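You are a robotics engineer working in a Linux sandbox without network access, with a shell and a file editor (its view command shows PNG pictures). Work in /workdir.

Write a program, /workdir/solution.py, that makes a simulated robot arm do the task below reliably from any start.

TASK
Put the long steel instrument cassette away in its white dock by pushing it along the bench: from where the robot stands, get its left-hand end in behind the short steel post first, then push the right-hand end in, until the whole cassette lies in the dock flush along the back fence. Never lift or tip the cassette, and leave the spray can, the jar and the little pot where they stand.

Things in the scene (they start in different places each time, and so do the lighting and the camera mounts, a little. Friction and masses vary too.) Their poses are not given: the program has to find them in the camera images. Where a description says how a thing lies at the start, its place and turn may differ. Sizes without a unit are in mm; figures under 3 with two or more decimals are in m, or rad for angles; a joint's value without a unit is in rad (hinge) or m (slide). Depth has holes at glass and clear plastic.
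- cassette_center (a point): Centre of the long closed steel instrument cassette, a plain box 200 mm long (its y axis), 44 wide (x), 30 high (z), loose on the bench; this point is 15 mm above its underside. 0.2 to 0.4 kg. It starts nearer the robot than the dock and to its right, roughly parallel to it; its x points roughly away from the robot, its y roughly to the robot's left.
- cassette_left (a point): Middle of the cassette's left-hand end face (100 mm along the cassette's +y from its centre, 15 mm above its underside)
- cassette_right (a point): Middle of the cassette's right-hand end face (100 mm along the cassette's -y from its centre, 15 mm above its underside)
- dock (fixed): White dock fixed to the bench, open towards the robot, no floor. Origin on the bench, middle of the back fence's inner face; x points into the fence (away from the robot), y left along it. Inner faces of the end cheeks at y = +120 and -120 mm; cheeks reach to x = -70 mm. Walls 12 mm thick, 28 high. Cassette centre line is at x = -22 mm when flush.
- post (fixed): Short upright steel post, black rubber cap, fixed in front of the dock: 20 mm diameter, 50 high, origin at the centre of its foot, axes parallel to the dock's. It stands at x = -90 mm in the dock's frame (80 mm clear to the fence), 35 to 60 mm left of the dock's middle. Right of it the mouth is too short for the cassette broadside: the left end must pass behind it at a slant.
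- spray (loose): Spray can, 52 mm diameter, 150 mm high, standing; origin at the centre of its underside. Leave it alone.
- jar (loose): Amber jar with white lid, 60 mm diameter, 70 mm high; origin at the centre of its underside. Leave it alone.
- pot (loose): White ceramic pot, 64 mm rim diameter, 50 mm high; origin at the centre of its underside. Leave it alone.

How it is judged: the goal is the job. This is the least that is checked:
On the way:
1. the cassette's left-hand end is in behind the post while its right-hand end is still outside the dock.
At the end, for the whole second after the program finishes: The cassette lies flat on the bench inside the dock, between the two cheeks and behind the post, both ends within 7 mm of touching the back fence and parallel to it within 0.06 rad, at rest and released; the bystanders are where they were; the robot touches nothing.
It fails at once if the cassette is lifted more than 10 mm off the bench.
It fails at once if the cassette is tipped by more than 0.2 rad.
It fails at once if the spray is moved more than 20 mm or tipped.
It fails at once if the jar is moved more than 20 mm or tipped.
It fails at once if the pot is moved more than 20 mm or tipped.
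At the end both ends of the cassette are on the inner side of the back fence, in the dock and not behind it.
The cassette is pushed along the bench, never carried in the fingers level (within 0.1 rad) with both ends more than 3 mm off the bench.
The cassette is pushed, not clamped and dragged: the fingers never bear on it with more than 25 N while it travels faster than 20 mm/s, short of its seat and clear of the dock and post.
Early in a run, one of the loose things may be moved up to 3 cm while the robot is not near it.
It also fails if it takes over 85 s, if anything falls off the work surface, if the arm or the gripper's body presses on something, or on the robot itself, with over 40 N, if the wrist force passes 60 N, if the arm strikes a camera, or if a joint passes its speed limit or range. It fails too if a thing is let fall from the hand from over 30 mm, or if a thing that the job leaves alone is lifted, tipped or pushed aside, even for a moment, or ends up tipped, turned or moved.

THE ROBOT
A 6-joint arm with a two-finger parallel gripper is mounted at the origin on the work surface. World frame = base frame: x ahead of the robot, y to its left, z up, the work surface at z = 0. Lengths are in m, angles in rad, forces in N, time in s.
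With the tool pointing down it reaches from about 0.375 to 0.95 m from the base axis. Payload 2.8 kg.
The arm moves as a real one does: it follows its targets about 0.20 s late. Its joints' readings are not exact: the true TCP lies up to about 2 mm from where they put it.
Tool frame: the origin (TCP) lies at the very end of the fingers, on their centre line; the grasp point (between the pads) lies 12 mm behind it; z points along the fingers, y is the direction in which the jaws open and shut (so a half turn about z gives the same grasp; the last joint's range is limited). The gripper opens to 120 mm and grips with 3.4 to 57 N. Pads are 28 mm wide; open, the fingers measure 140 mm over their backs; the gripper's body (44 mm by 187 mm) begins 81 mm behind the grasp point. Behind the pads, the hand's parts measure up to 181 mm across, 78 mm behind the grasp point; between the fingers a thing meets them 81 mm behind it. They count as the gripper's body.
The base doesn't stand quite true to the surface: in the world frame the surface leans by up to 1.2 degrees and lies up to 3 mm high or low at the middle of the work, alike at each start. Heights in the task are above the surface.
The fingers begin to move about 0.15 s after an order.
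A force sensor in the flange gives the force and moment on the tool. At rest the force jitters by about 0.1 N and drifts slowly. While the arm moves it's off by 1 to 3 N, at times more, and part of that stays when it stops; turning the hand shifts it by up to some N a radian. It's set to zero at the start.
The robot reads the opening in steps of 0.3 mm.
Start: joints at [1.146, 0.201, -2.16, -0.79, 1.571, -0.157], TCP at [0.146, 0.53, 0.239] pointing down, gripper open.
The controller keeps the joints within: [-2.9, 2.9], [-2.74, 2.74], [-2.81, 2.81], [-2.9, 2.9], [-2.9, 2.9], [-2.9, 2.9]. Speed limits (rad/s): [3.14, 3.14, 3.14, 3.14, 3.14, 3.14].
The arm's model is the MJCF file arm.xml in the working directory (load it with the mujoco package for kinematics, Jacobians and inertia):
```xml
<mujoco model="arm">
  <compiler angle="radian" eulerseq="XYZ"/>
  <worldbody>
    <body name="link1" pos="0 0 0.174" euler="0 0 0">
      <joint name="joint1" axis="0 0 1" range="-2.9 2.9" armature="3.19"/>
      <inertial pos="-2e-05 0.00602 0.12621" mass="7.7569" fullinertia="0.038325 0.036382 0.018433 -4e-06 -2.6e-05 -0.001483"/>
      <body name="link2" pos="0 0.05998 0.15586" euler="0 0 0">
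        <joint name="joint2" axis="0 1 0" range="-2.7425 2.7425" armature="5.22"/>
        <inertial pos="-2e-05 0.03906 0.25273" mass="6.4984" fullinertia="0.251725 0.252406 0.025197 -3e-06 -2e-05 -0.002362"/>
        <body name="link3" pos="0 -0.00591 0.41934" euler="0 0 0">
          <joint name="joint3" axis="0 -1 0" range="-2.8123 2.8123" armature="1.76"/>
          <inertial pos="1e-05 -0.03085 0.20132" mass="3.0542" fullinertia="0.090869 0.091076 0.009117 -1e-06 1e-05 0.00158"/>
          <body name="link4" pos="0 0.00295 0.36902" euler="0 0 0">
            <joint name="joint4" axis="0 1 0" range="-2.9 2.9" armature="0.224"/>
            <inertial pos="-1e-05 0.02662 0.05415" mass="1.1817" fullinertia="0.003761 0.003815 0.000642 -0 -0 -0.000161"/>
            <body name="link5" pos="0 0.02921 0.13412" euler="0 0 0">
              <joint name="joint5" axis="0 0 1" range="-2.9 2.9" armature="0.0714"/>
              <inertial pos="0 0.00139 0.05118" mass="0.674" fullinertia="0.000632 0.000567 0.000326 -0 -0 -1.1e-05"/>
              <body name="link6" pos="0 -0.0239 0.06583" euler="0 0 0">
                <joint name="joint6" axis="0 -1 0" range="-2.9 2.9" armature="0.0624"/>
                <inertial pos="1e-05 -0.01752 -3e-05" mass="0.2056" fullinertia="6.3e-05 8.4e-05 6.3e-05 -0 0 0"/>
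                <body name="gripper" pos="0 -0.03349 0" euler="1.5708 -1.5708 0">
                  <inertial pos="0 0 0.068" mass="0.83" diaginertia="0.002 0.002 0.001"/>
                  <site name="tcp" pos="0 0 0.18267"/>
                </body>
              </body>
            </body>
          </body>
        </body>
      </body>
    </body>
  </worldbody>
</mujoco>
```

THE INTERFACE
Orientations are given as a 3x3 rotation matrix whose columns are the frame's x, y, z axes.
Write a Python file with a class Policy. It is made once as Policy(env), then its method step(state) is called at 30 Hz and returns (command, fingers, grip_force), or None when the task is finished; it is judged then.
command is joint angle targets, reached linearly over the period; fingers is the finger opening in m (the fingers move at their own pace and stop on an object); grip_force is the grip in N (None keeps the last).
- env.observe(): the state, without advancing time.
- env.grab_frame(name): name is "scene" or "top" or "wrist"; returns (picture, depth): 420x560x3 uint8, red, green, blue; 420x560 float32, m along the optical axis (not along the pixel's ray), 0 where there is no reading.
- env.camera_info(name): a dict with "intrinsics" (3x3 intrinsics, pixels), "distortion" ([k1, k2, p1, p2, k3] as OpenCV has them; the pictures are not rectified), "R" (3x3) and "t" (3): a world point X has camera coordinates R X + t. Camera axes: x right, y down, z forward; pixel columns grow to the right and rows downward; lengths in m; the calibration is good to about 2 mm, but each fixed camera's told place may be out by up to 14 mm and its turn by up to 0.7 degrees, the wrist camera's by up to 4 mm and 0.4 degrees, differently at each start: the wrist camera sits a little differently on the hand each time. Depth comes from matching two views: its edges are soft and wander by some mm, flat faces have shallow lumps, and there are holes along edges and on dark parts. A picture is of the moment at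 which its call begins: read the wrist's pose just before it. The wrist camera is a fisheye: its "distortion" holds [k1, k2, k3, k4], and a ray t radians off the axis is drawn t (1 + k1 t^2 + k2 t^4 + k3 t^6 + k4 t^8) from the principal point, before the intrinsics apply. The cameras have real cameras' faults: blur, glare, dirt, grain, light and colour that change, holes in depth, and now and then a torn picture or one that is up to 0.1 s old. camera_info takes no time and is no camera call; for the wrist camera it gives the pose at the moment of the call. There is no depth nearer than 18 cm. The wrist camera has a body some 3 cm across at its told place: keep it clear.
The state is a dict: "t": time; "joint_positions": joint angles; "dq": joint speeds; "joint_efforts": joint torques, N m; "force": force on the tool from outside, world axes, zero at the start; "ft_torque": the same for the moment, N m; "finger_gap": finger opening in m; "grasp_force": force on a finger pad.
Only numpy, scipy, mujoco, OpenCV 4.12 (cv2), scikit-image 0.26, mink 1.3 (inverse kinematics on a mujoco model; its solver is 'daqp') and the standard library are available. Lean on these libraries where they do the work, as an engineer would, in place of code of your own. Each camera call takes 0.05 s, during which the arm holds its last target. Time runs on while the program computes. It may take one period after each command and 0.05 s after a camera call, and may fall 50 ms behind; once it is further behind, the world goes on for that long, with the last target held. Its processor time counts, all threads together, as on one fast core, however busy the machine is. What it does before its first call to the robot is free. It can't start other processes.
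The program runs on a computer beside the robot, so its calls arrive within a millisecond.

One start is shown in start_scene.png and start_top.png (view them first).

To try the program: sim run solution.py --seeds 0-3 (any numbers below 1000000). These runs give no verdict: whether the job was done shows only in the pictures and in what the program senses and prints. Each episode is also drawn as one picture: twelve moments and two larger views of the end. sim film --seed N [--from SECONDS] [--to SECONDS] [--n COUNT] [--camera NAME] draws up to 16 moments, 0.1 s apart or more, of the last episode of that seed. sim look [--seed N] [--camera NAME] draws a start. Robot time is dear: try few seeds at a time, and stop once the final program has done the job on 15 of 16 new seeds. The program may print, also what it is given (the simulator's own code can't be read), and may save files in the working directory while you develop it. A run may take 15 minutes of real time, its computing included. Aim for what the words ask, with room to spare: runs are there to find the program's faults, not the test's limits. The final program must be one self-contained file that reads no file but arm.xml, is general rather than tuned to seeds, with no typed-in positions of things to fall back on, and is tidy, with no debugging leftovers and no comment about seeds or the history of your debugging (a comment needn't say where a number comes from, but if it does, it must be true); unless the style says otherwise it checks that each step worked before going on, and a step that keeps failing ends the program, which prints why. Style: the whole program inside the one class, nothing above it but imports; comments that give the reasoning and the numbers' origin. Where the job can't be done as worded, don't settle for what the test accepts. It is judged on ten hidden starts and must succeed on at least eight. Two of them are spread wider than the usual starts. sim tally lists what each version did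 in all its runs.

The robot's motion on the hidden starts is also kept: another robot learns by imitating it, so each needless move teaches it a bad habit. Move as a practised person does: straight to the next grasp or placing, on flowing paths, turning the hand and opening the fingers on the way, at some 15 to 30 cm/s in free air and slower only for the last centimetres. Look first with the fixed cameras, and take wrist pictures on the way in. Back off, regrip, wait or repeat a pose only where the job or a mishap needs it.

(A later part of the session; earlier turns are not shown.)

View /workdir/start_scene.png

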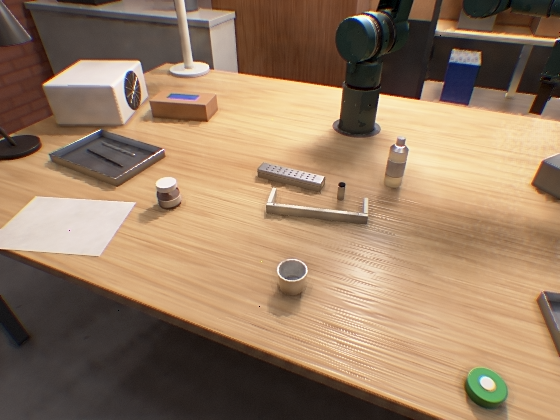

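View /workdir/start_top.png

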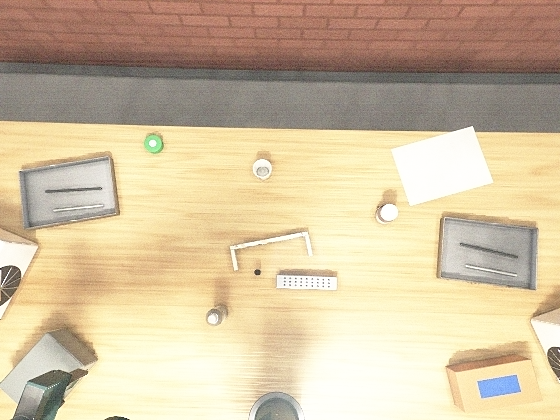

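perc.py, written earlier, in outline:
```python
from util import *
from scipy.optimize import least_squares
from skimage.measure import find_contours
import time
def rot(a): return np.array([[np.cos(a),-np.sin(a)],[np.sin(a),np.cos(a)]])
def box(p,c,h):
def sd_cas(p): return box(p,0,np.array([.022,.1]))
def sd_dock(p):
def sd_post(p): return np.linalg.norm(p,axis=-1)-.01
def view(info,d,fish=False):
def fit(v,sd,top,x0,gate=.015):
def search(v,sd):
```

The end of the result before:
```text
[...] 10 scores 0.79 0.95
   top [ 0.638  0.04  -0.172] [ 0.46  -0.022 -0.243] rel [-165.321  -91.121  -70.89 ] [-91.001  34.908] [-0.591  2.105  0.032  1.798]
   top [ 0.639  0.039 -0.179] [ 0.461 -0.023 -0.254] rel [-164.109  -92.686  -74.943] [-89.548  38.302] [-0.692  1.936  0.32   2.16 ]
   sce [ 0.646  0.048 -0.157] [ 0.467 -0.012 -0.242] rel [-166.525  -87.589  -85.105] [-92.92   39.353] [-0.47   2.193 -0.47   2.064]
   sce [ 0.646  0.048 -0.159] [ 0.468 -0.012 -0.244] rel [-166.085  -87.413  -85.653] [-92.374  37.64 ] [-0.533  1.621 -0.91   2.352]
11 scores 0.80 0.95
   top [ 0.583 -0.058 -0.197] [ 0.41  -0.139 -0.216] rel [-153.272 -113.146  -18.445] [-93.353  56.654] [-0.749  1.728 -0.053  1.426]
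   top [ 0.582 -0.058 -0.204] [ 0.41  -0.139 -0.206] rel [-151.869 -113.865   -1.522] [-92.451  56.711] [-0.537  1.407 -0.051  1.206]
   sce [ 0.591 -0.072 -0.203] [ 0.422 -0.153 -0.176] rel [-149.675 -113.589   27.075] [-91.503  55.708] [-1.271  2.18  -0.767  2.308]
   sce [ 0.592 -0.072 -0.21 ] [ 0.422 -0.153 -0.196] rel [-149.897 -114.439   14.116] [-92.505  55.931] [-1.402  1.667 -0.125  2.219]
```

```bash
cd /workdir; cat > explore.py <<'E'
import numpy as np, pickle, mujoco, mink
class Policy:
    def __init__(s, env):
        s.env=env; s.m=mujoco.MjModel.from_xml_path('arm.xml'); s.c=mink.Configuration(s.m)
        s.task=mink.FrameTask('tcp','site',1,1); s.log=[]; s.fr=[]; s.g=s.run(); s.gap=.12
    def ik(s,p,yaw):
        R=np.array([[np.cos(yaw),np.sin(yaw),0],[np.sin(yaw),-np.cos(yaw),0],[0,0,-1]])
        s.task.set_target(mink.SE3.from_rotation_and_translation(mink.SO3.from_matrix(R),np.array(p)))
        for _ in range(3): s.c.integrate_inplace(mink.solve_ik(s.c,[s.task],1,'daqp',1e-6),1)
        return s.c.q.copy()
    def grab(s,n):
        st=s.env.observe();i=s.env.camera_info(n);s.fr.append((n,st,i,s.env.grab_frame(n)))
    def move(s,a,b,T,every=0):
        N=int(T*30)
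        for k in range(1,N+1):
            u=k/N;u=u*u*(3-2*u);x=np.array(a)*(1-u)+np.array(b)*u
            yield s.ik([x[0]*np.cos(x[1]),x[0]*np.sin(x[1]),x[2]],x[3])
            if every and k%every==0 and k>N*.4: s.grab('wrist')
    def run(s):
        s.c.update(np.array([1.146, 0.201, -2.16, -0.79, 1.571, -0.157]))
        a=[.55,1.302,.239,1.303];b=[.5,-.15,.2,0];c=[.44,-.25,.09,0]
        yield from s.move(a,b,3.5,8)
        yield from s.move(b,b,.8);s.grab('wrist');s.grab('wrist')
        yield from s.move(b,c,1.2,8)
        yield from s.move(c,c,.6);s.grab('wrist');s.grab('scene');s.grab('top')
        s.gap=0.0
        yield from s.move(c,c,1.8);s.grab('wrist');s.grab('scene')
        pickle.dump((s.log,s.fr),open('/workdir/data/ex.pkl','wb'))
    def step(s, st):
        q=next(s.g,None)
        if q is None: return None
        s.log.append((st,q)); return q,s.gap,10
E
sim run explore.py --seeds 3; python3 - <<'E'
from perc import *
import mujoco
np.set_printoptions(precision=4,suppress=True,linewidth=200)
log,fr=pickle.load(open('data/ex.pkl','rb'))
m=mujoco.MjModel.from_xml_path('arm.xml');dd=mujoco.MjData(m)
def fk(q): dd.qpos[:]=q;mujoco.mj_forward(m,dd);return dd.site_xpos[0].copy()
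for st,q in log[::6]: print('%.2f'%st['t'],fk(q),fk(st['joint_positions'])-fk(q),st['force'].round(1),round(st['finger_gap'],4))
ims=[];hs=[]
for n,st,i,(im,d) in fr:
    if n!='wrist': cv2.imwrite(f'pics/{n}.png',cv2.resize(im[...,::-1],None,fx=2,fy=2));continue
    P=cloud(i,d,True);h=cv2.applyColorMap(np.clip((P[...,2]+.01)/.07*255,0,255).astype('u1'),cv2.COLORMAP_TURBO);h[d==0]=0
    ims.append(np.vstack([im[...,::-1],h]))
print(len(ims));ims=ims[-16:]
cv2.imwrite('pics/w2.png',cv2.resize(np.hstack([ims[-2][:420],ims[-1][:420]]),None,fx=1.8,fy=1.8))
cv2.imwrite('pics/w.png',cv2.resize(np.vstack([np.hstack(ims[i:i+5]) for i in (0,5,10)]),None,fx=.65,fy=.65))
E
```

View /workdir/pics/w.png

View /workdir/pics/w2.png

View /workdir/pics/scene.png

```text
seed 3: ran (10.1 s)
  peaks (forces smoothed over 0.04 s; joint_speed as a share of its limit): {'wrist_N': 1.45, 'joint_speed': 0.2}
seed 3 drawn, picture: /workdir/pics/film_13_3.png
1 run
0.00 [0.1463 0.5302 0.239 ] [-0.0028 -0.0044 -0.0072] [0. 0. 0.] 0.1199
0.20 [0.1557 0.5268 0.2385] [-0.0122 -0.0011 -0.0067] [-0.5 -0.6  0. ] 0.1199
0.40 [0.1776 0.5183 0.2374] [-0.0251  0.0054 -0.0043] [-0.6  0.  -0.1] 0.1199
0.60 [0.2096 0.5038 0.2356] [-0.0345  0.0149  0.0008] [-0.9  0.7 -0.4] 0.1199
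0.80 [0.249  0.4824 0.2334] [-0.041   0.0259  0.0053] [ 0.1  0.6 -0.7] 0.1199
1.00 [0.2928 0.4531 0.2308] [-0.0464  0.0345  0.0056] [-0.5  0.1 -0.6] 0.1199
1.20 [0.338  0.4157 0.2279] [-0.0481  0.0437  0.006 ] [-0.6 -0.4 -1. ] 0.1199
1.40 [0.3814 0.3705 0.2247] [-0.0464  0.0525  0.0063] [ 0.1 -0.7 -0.9] 0.1199
1.60 [0.4204 0.3186 0.2214] [-0.0416  0.06    0.0065] [-0.1 -1.8  1.1] 0.1199
1.85 [0.453  0.2619 0.2181] [-0.0315  0.0615  0.0064] [ 0.3 -1.4  0.2] 0.1199
2.10 [0.4778 0.2027 0.2148] [-0.0214  0.06    0.0061] [-1.9 -0.4 -0.2] 0.1199
2.35 [0.4944 0.1437 0.2116] [-0.011   0.0536  0.0057] [ 1.6 -1.5 -0.5] 0.1199
2.55 [0.5035 0.0877 0.2087] [-0.0068  0.0623  0.0061] [-0.6 -1.   0.3] 0.1199
2.80 [0.5063 0.037  0.206 ] [0.0006 0.054  0.0056] [ 0.2 -2.  -0.7] 0.1199
3.05 [ 0.5047 -0.0061  0.2037] [0.0053 0.0427 0.0051] [-0.4 -1.   0. ] 0.1199
3.30 [ 0.5008 -0.0399  0.2019] [0.0073 0.0296 0.0045] [ 0.6 -2.9 -0.6] 0.1199
3.50 [ 0.4969 -0.0629  0.2006] [0.0061 0.0263 0.0028] [ 0.1 -2.1 -0.8] 0.1199
3.75 [ 0.4946 -0.074   0.2   ] [0.0032 0.0128 0.0013] [ 0.3 -0.2 -0.2] 0.1199
4.00 [ 0.4944 -0.0747  0.2   ] [0.0006 0.0018 0.0005] [ 0.9 -1.1 -0.1] 0.1199
4.20 [ 0.4944 -0.0747  0.2   ] [0.0002 0.0003 0.0003] [ 0.3 -1.4  0.3] 0.1199
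4.40 [ 0.4944 -0.0747  0.2   ] [0.0001 0.0001 0.0003] [-0.2 -1.3  0.5] 0.1199
4.60 [ 0.4944 -0.0747  0.2   ] [0.0001 0.     0.0003] [-0.3 -1.8  0.5] 0.1199
4.90 [ 0.4921 -0.0761  0.1962] [0.0023 0.0013 0.004 ] [-1.  -1.3  0.4] 0.1199
5.10 [ 0.4817 -0.0821  0.1793] [0.0116 0.0056 0.0198] [ 1.  -1.7  0.8] 0.1199
5.30 [ 0.4663 -0.0905  0.1541] [0.0171 0.0086 0.028 ] [ 0.7 -1.3 -0.2] 0.1199
5.55 [ 0.4494 -0.0988  0.127 ] [0.0184 0.0079 0.0291] [ 1.5 -1.8  0.2] 0.1199
5.80 [ 0.435  -0.1052  0.1039] [0.0142 0.0058 0.0223] [-0.1 -1.6 -1.3] 0.1199
6.05 [ 0.4269 -0.1086  0.091 ] [0.0086 0.0023 0.0125] [-0.1 -1.5  0.6] 0.1199
6.25 [ 0.4263 -0.1089  0.09  ] [0.0027 0.0001 0.0034] [ 0.  -1.8  0.3] 0.1199
6.45 [ 0.4263 -0.1089  0.09  ] [ 0.0009 -0.0002  0.0009] [ 0.  -1.4  0.4] 0.1199
6.65 [ 0.4263 -0.1089  0.09  ] [ 0.0004 -0.0001  0.0004] [ 0.5 -0.7  0.8] 0.1199
7.00 [ 0.4263 -0.1089  0.09  ] [ 0.0001 -0.      0.0001] [ 0.2 -1.2  0.7] 0.1199
7.20 [ 0.4263 -0.1089  0.09  ] [ 0. -0.  0.] [-0.1 -1.   0.7] 0.0889
7.40 [ 0.4263 -0.1089  0.09  ] [ 0. -0.  0.] [ 0.1 -1.3  0.3] 0.0324
7.60 [ 0.4263 -0.1089  0.09  ] [ 0. -0.  0.] [-0.2 -1.3  0.7] 0.0008
7.80 [ 0.4263 -0.1089  0.09  ] [ 0. -0.  0.] [ 0.1 -1.5  0.3] 0.0006
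8.00 [ 0.4263 -0.1089  0.09  ] [ 0. -0.  0.] [ 0.1 -1.1  0.7] 0.0006
8.20 [ 0.4263 -0.1089  0.09  ] [ 0. -0.  0.] [ 0.3 -1.1  0.5] 0.0006
8.40 [ 0.4263 -0.1089  0.09  ] [ 0. -0.  0.] [ 0.1 -1.2  0.6] 0.0006
8.60 [ 0.4263 -0.1089  0.09  ] [ 0. -0.  0.] [-0.  -1.3  0.5] 0.0006
15
```

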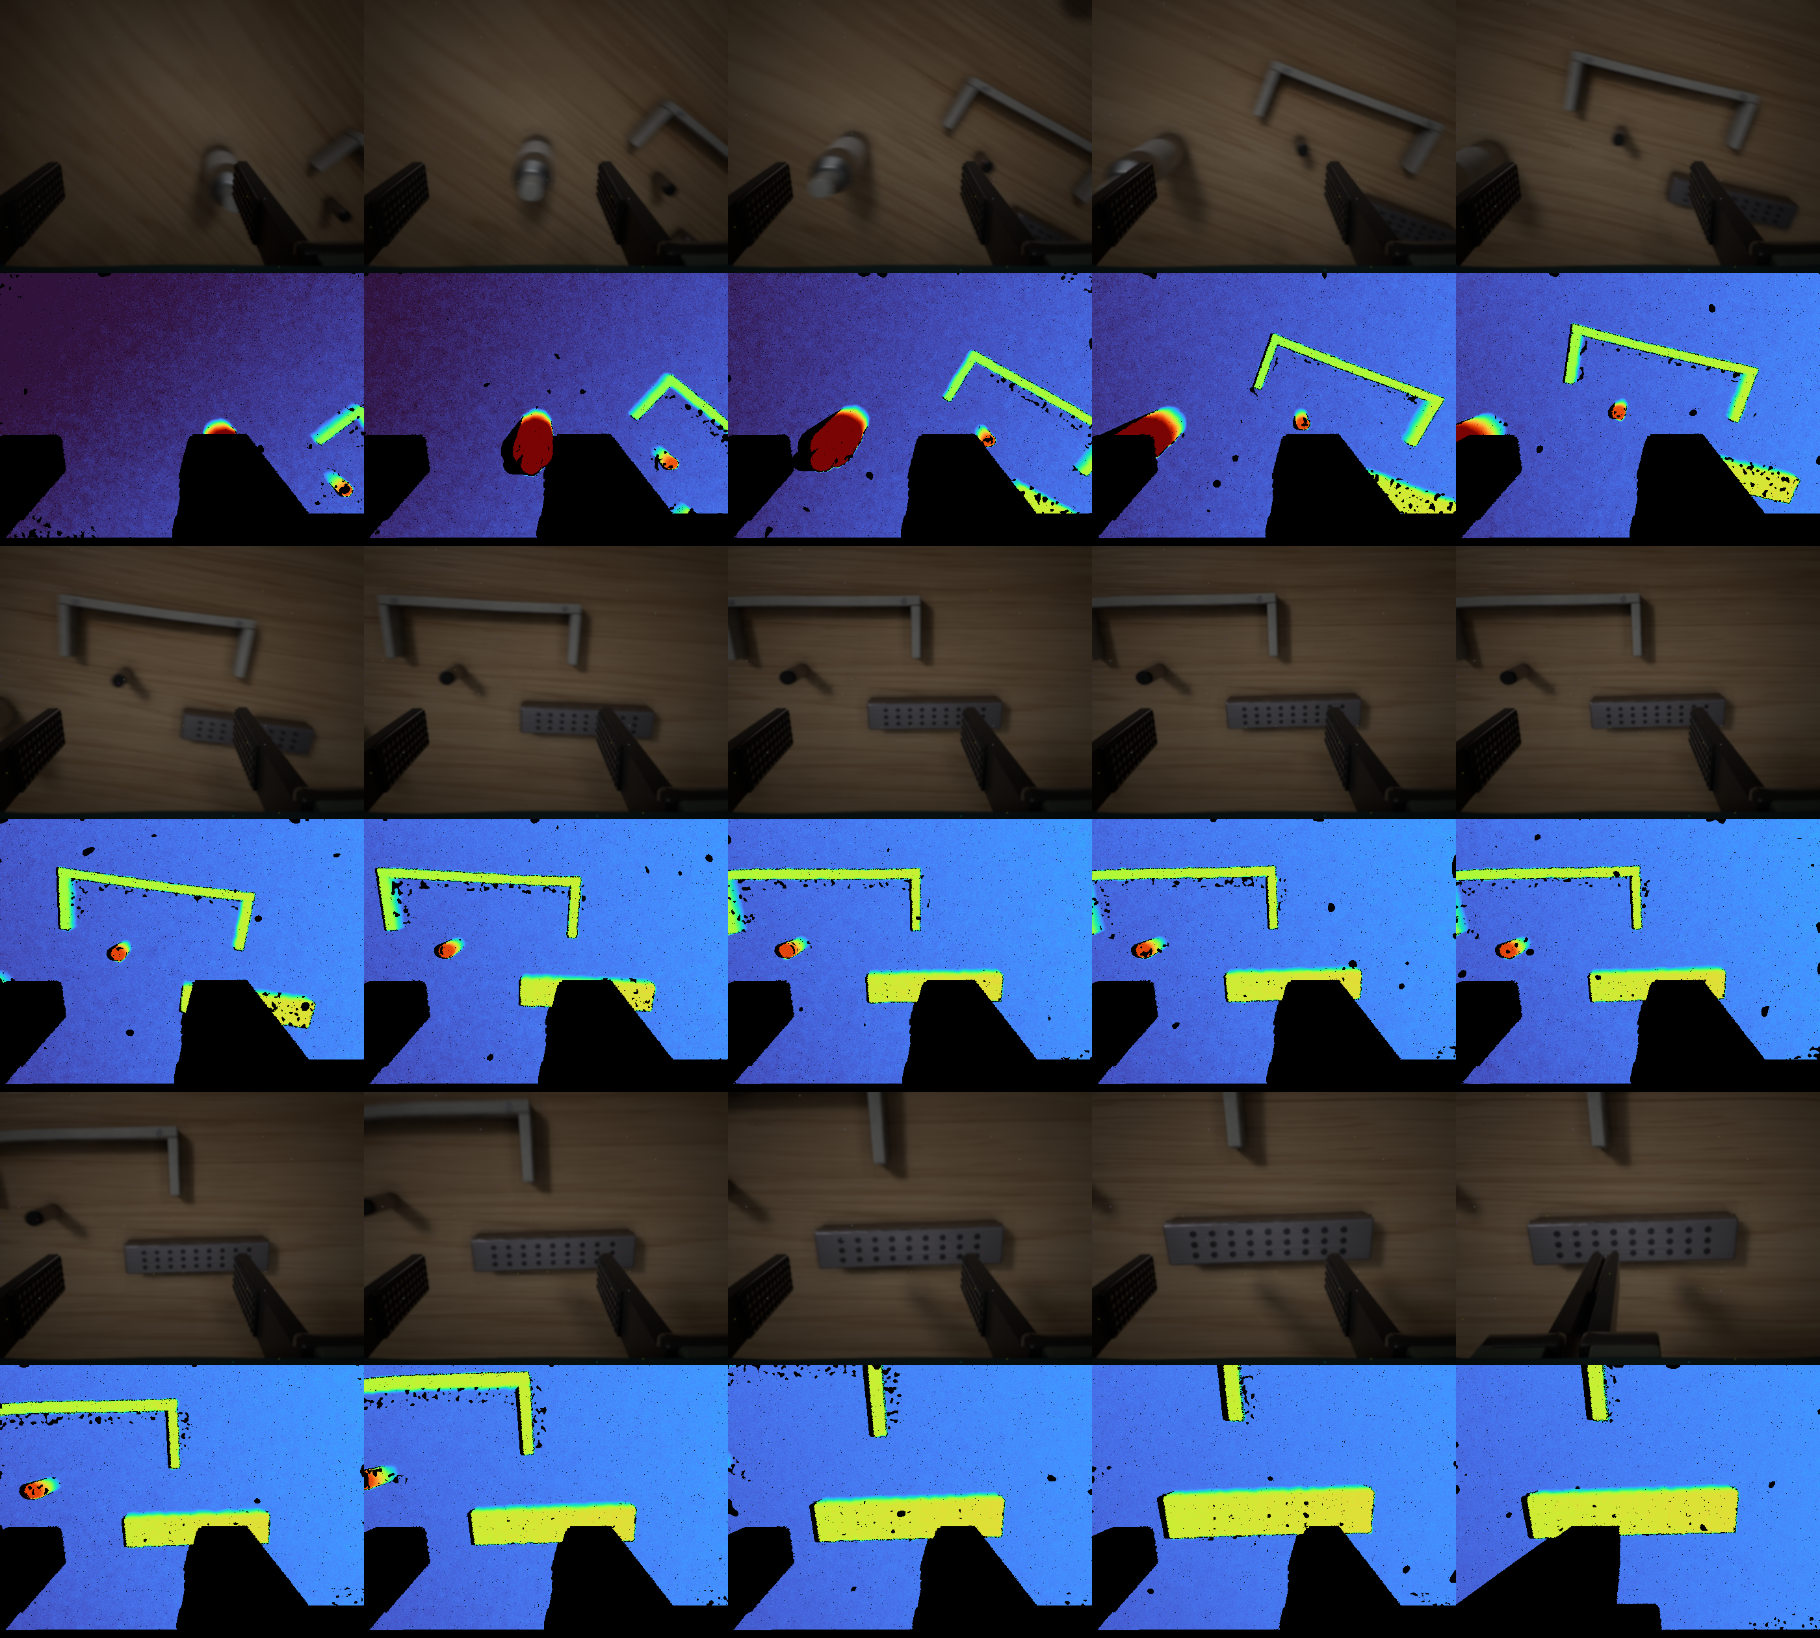

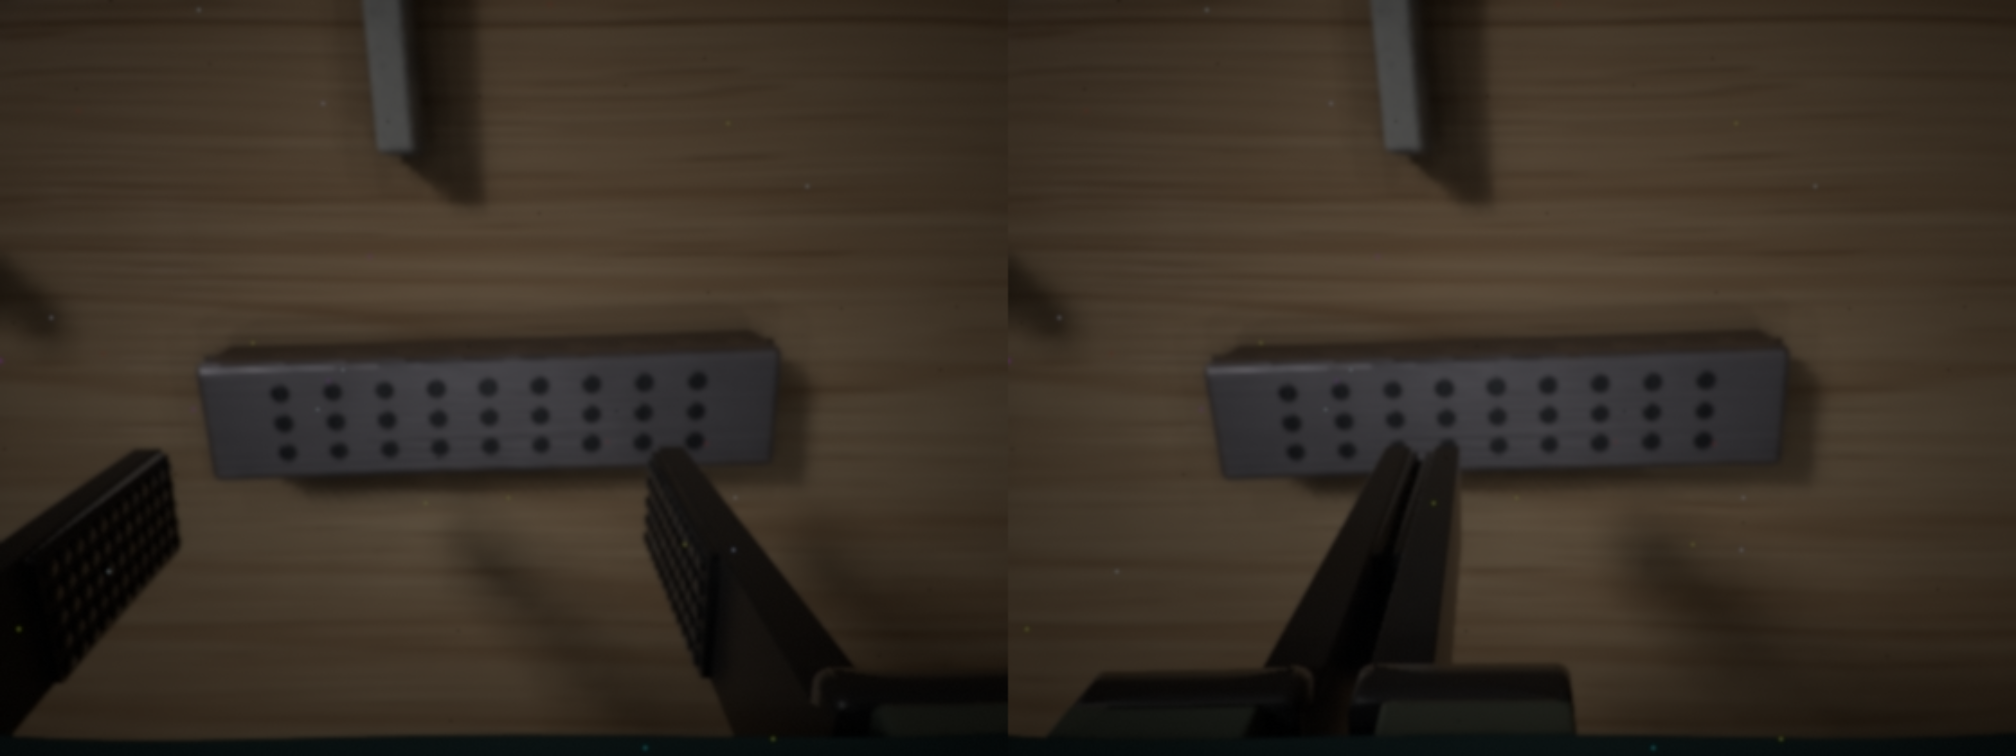

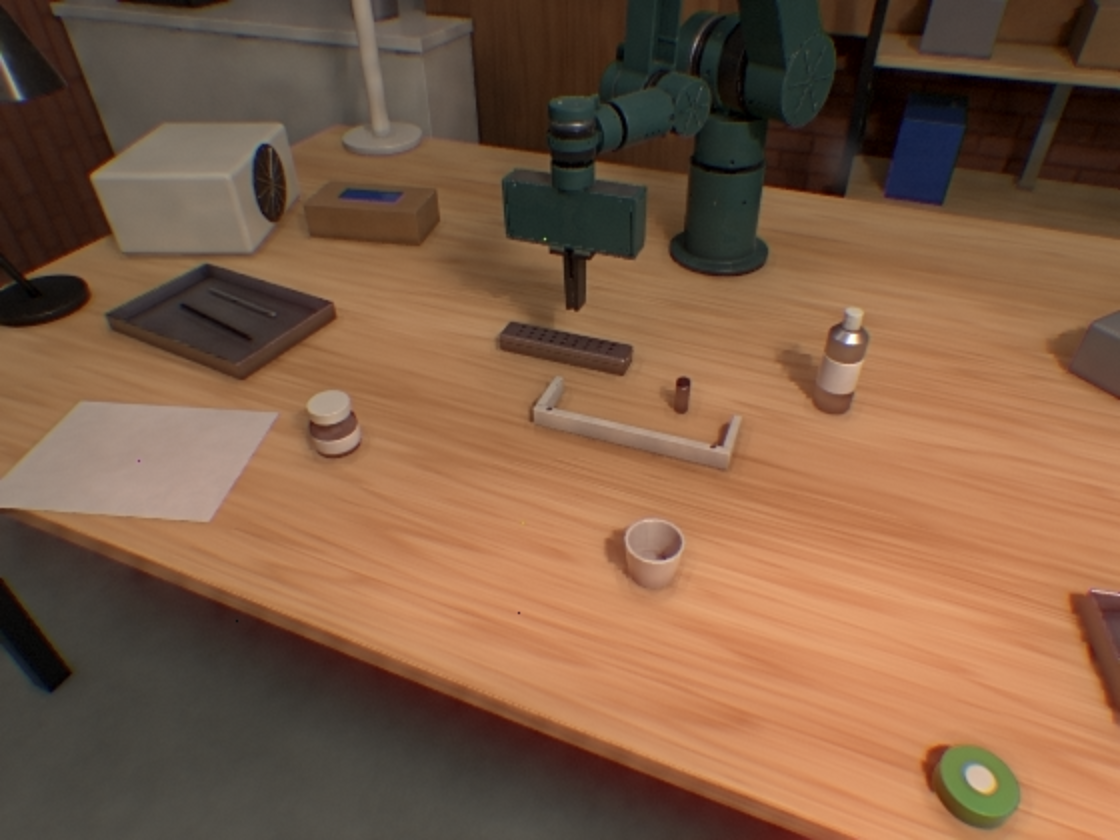

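```bash
cd /workdir; python3 - <<'E'
from perc import *
np.set_printoptions(precision=1,suppress=True,linewidth=200)
log,fr=pickle.load(open('data/ex.pkl','rb'))
d0=np.array([0.579,0.019,0.039]);c0=[ 0.426,-0.137,0.032]
for n,st,i,(im,dp) in fr[2:]:
    t=time.time();v=view(i,dp,n=='wrist');t1=time.time()
    d,*a=fit(v,sd_dock,.028,d0,.03);c,*b=fit(v,sd_cas,.03,c0,.03)
    p,*e=fit(v,sd_post,.05,np.r_[d[:2]+rot(d[2])@[-.09,.047],0],.025)
    print(n,'%.2f'%st['t'],d*1e3,c*1e3,p[:2]*1e3,a[0],b[0],np.array(a[1:]+b[1:])*1000,v['c']*1e3,'%.1f'%(1e3*v['c']@[.45,-.1,1]),'%.3f %.3f'%(t1-t,time.time()-t1))
E
```

```text
wrist 2.23 [579.7  32.2  40.6] [ 427.9 -125.9   33.9] [488.2  74.2] 865 93 [-0.4  0.6 -0.   0.4] [  2.  -12.7  -2.8] -0.7 0.122 0.078
wrist 2.55 [579.7  32.3  39.1] [ 428.3 -136.9   35.3] [488.4  74.3] 1031 144 [-0.1  0.6  0.   0.8] [  2.8 -12.1  -2.9] -0.4 0.108 0.084
wrist 2.87 [580.6  15.5  36.6] [ 427.9 -123.8   41.3] [488.   73.3] 877 234 [-0.   1.7 -0.1  0.6] [  3.4 -11.7  -2.8] -0.1 0.104 0.113
wrist 3.18 [580.6  15.6  37.6] [ 428.  -124.8   40.9] [487.6  73.8] 847 219 [-0.1  1.5 -0.4  0.7] [  4.  -11.4  -2.8] 0.2 0.064 0.132
wrist 3.50 [580.6  16.5  39.3] [ 428.3 -125.3   31. ] [488.2  73.6] 894 358 [-0.3  2.4 -0.3  0.7] [  4.6 -11.2  -2.8] 0.4 0.101 0.201
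wrist 3.82 [580.5  19.   37.2] [ 428.6 -125.6   34.7] [488.1  73.6] 864 394 [-0.9  2.  -0.4  0.6] [  4.9 -11.2  -2.8] 0.5 0.091 0.296
wrist 4.70 [580.6  18.8  36.9] [ 428.2 -125.6   28.9] [488.7  72.8] 760 395 [-0.7  1.6 -0.4  0.7] [  5.  -11.1  -2.8] 0.6 0.109 0.214
wrist 4.75 [580.5  19.6  35.5] [ 428.4 -125.6   30.5] [488.3  73.5] 797 428 [-0.9  1.8 -0.4  0.6] [  5.2 -11.   -2.9] 0.6 0.079 0.178
wrist 5.33 [580.4  18.8  37.4] [ 428.3 -125.7   33.3] [488.5  73.5] 679 463 [-0.3  1.  -0.5  0.7] [  5.  -11.1  -2.8] 0.6 0.101 0.087
wrist 5.65 [580.2  18.2  38.1] [ 428.4 -125.6   34.4] [488.3  73.2] 648 545 [-0.2  0.9 -0.5  0.6] [  5.3 -11.3  -2.9] 0.6 0.088 0.096
wrist 5.97 [572.6  16.2  17.4] [ 428.5 -125.9   34. ] [481.8  61.7] 114 640 [ 0.2  1.5 -0.5  0.5] [  5.5 -11.3  -3.1] 0.5 0.100 0.068
wrist 6.75 [585.1  15.4  -4.1] [ 428.3 -126.2   34.4] [495.3  62.7] 99 720 [ 0.3  2.  -0.5  0.5] [  5.5 -11.4  -3.1] 0.5 0.130 0.109
scene 6.80 [580.2  29.3  40.7] [ 427.1 -126.2   69.9] [482.9  69.7] 352 187 [-1.2  1.6 -0.8  2.3] [  7.8 -21.  -11. ] -5.4 0.097 0.074
top 6.85 [579.2  19.8  38.8] [ 426. -137.   32.] [485.6  60.8] 301 0 [-0.7  1.8  nan  nan] [  2.4 -25.1   0.5] 4.1 0.080 0.054
wrist 8.70 [588.   14.2 -26.8] [ 428.3 -126.    37.9] [499.3  63.6] 107 714 [ 0.2  1.9 -0.5  0.5] [  5.3 -11.4  -3. ] 0.5 0.099 0.114
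scene 8.75 [579.9  29.5  43.5] [ 427.9 -124.3   87.2] [485.3  70.3] 353 165 [-1.2  1.7 -0.1  2.9] [  8.2 -20.7 -11.4] -5.7 0.088 0.114
/workdir/perc.py:31: RuntimeWarning: Mean of empty slice.
  r=f(x,S[m]);return x,m.sum(),r.mean(),r.std()
numpy/_core/_methods.py:144: RuntimeWarning: invalid value encountered in scalar divide
  ret = ret.dtype.type(ret / rcount)
numpy/_core/_methods.py:222: RuntimeWarning: Degrees of freedom <= 0 for slice
  ret = _var(a, axis=axis, dtype=dtype, out=out, ddof=ddof,
numpy/_core/_methods.py:180: RuntimeWarning: invalid value encountered in divide
  arrmean = um.true_divide(arrmean, div, out=arrmean,
numpy/_core/_methods.py:214: RuntimeWarning: invalid value encountered in scalar divide
  ret = ret.dtype.type(ret / rcount)
```

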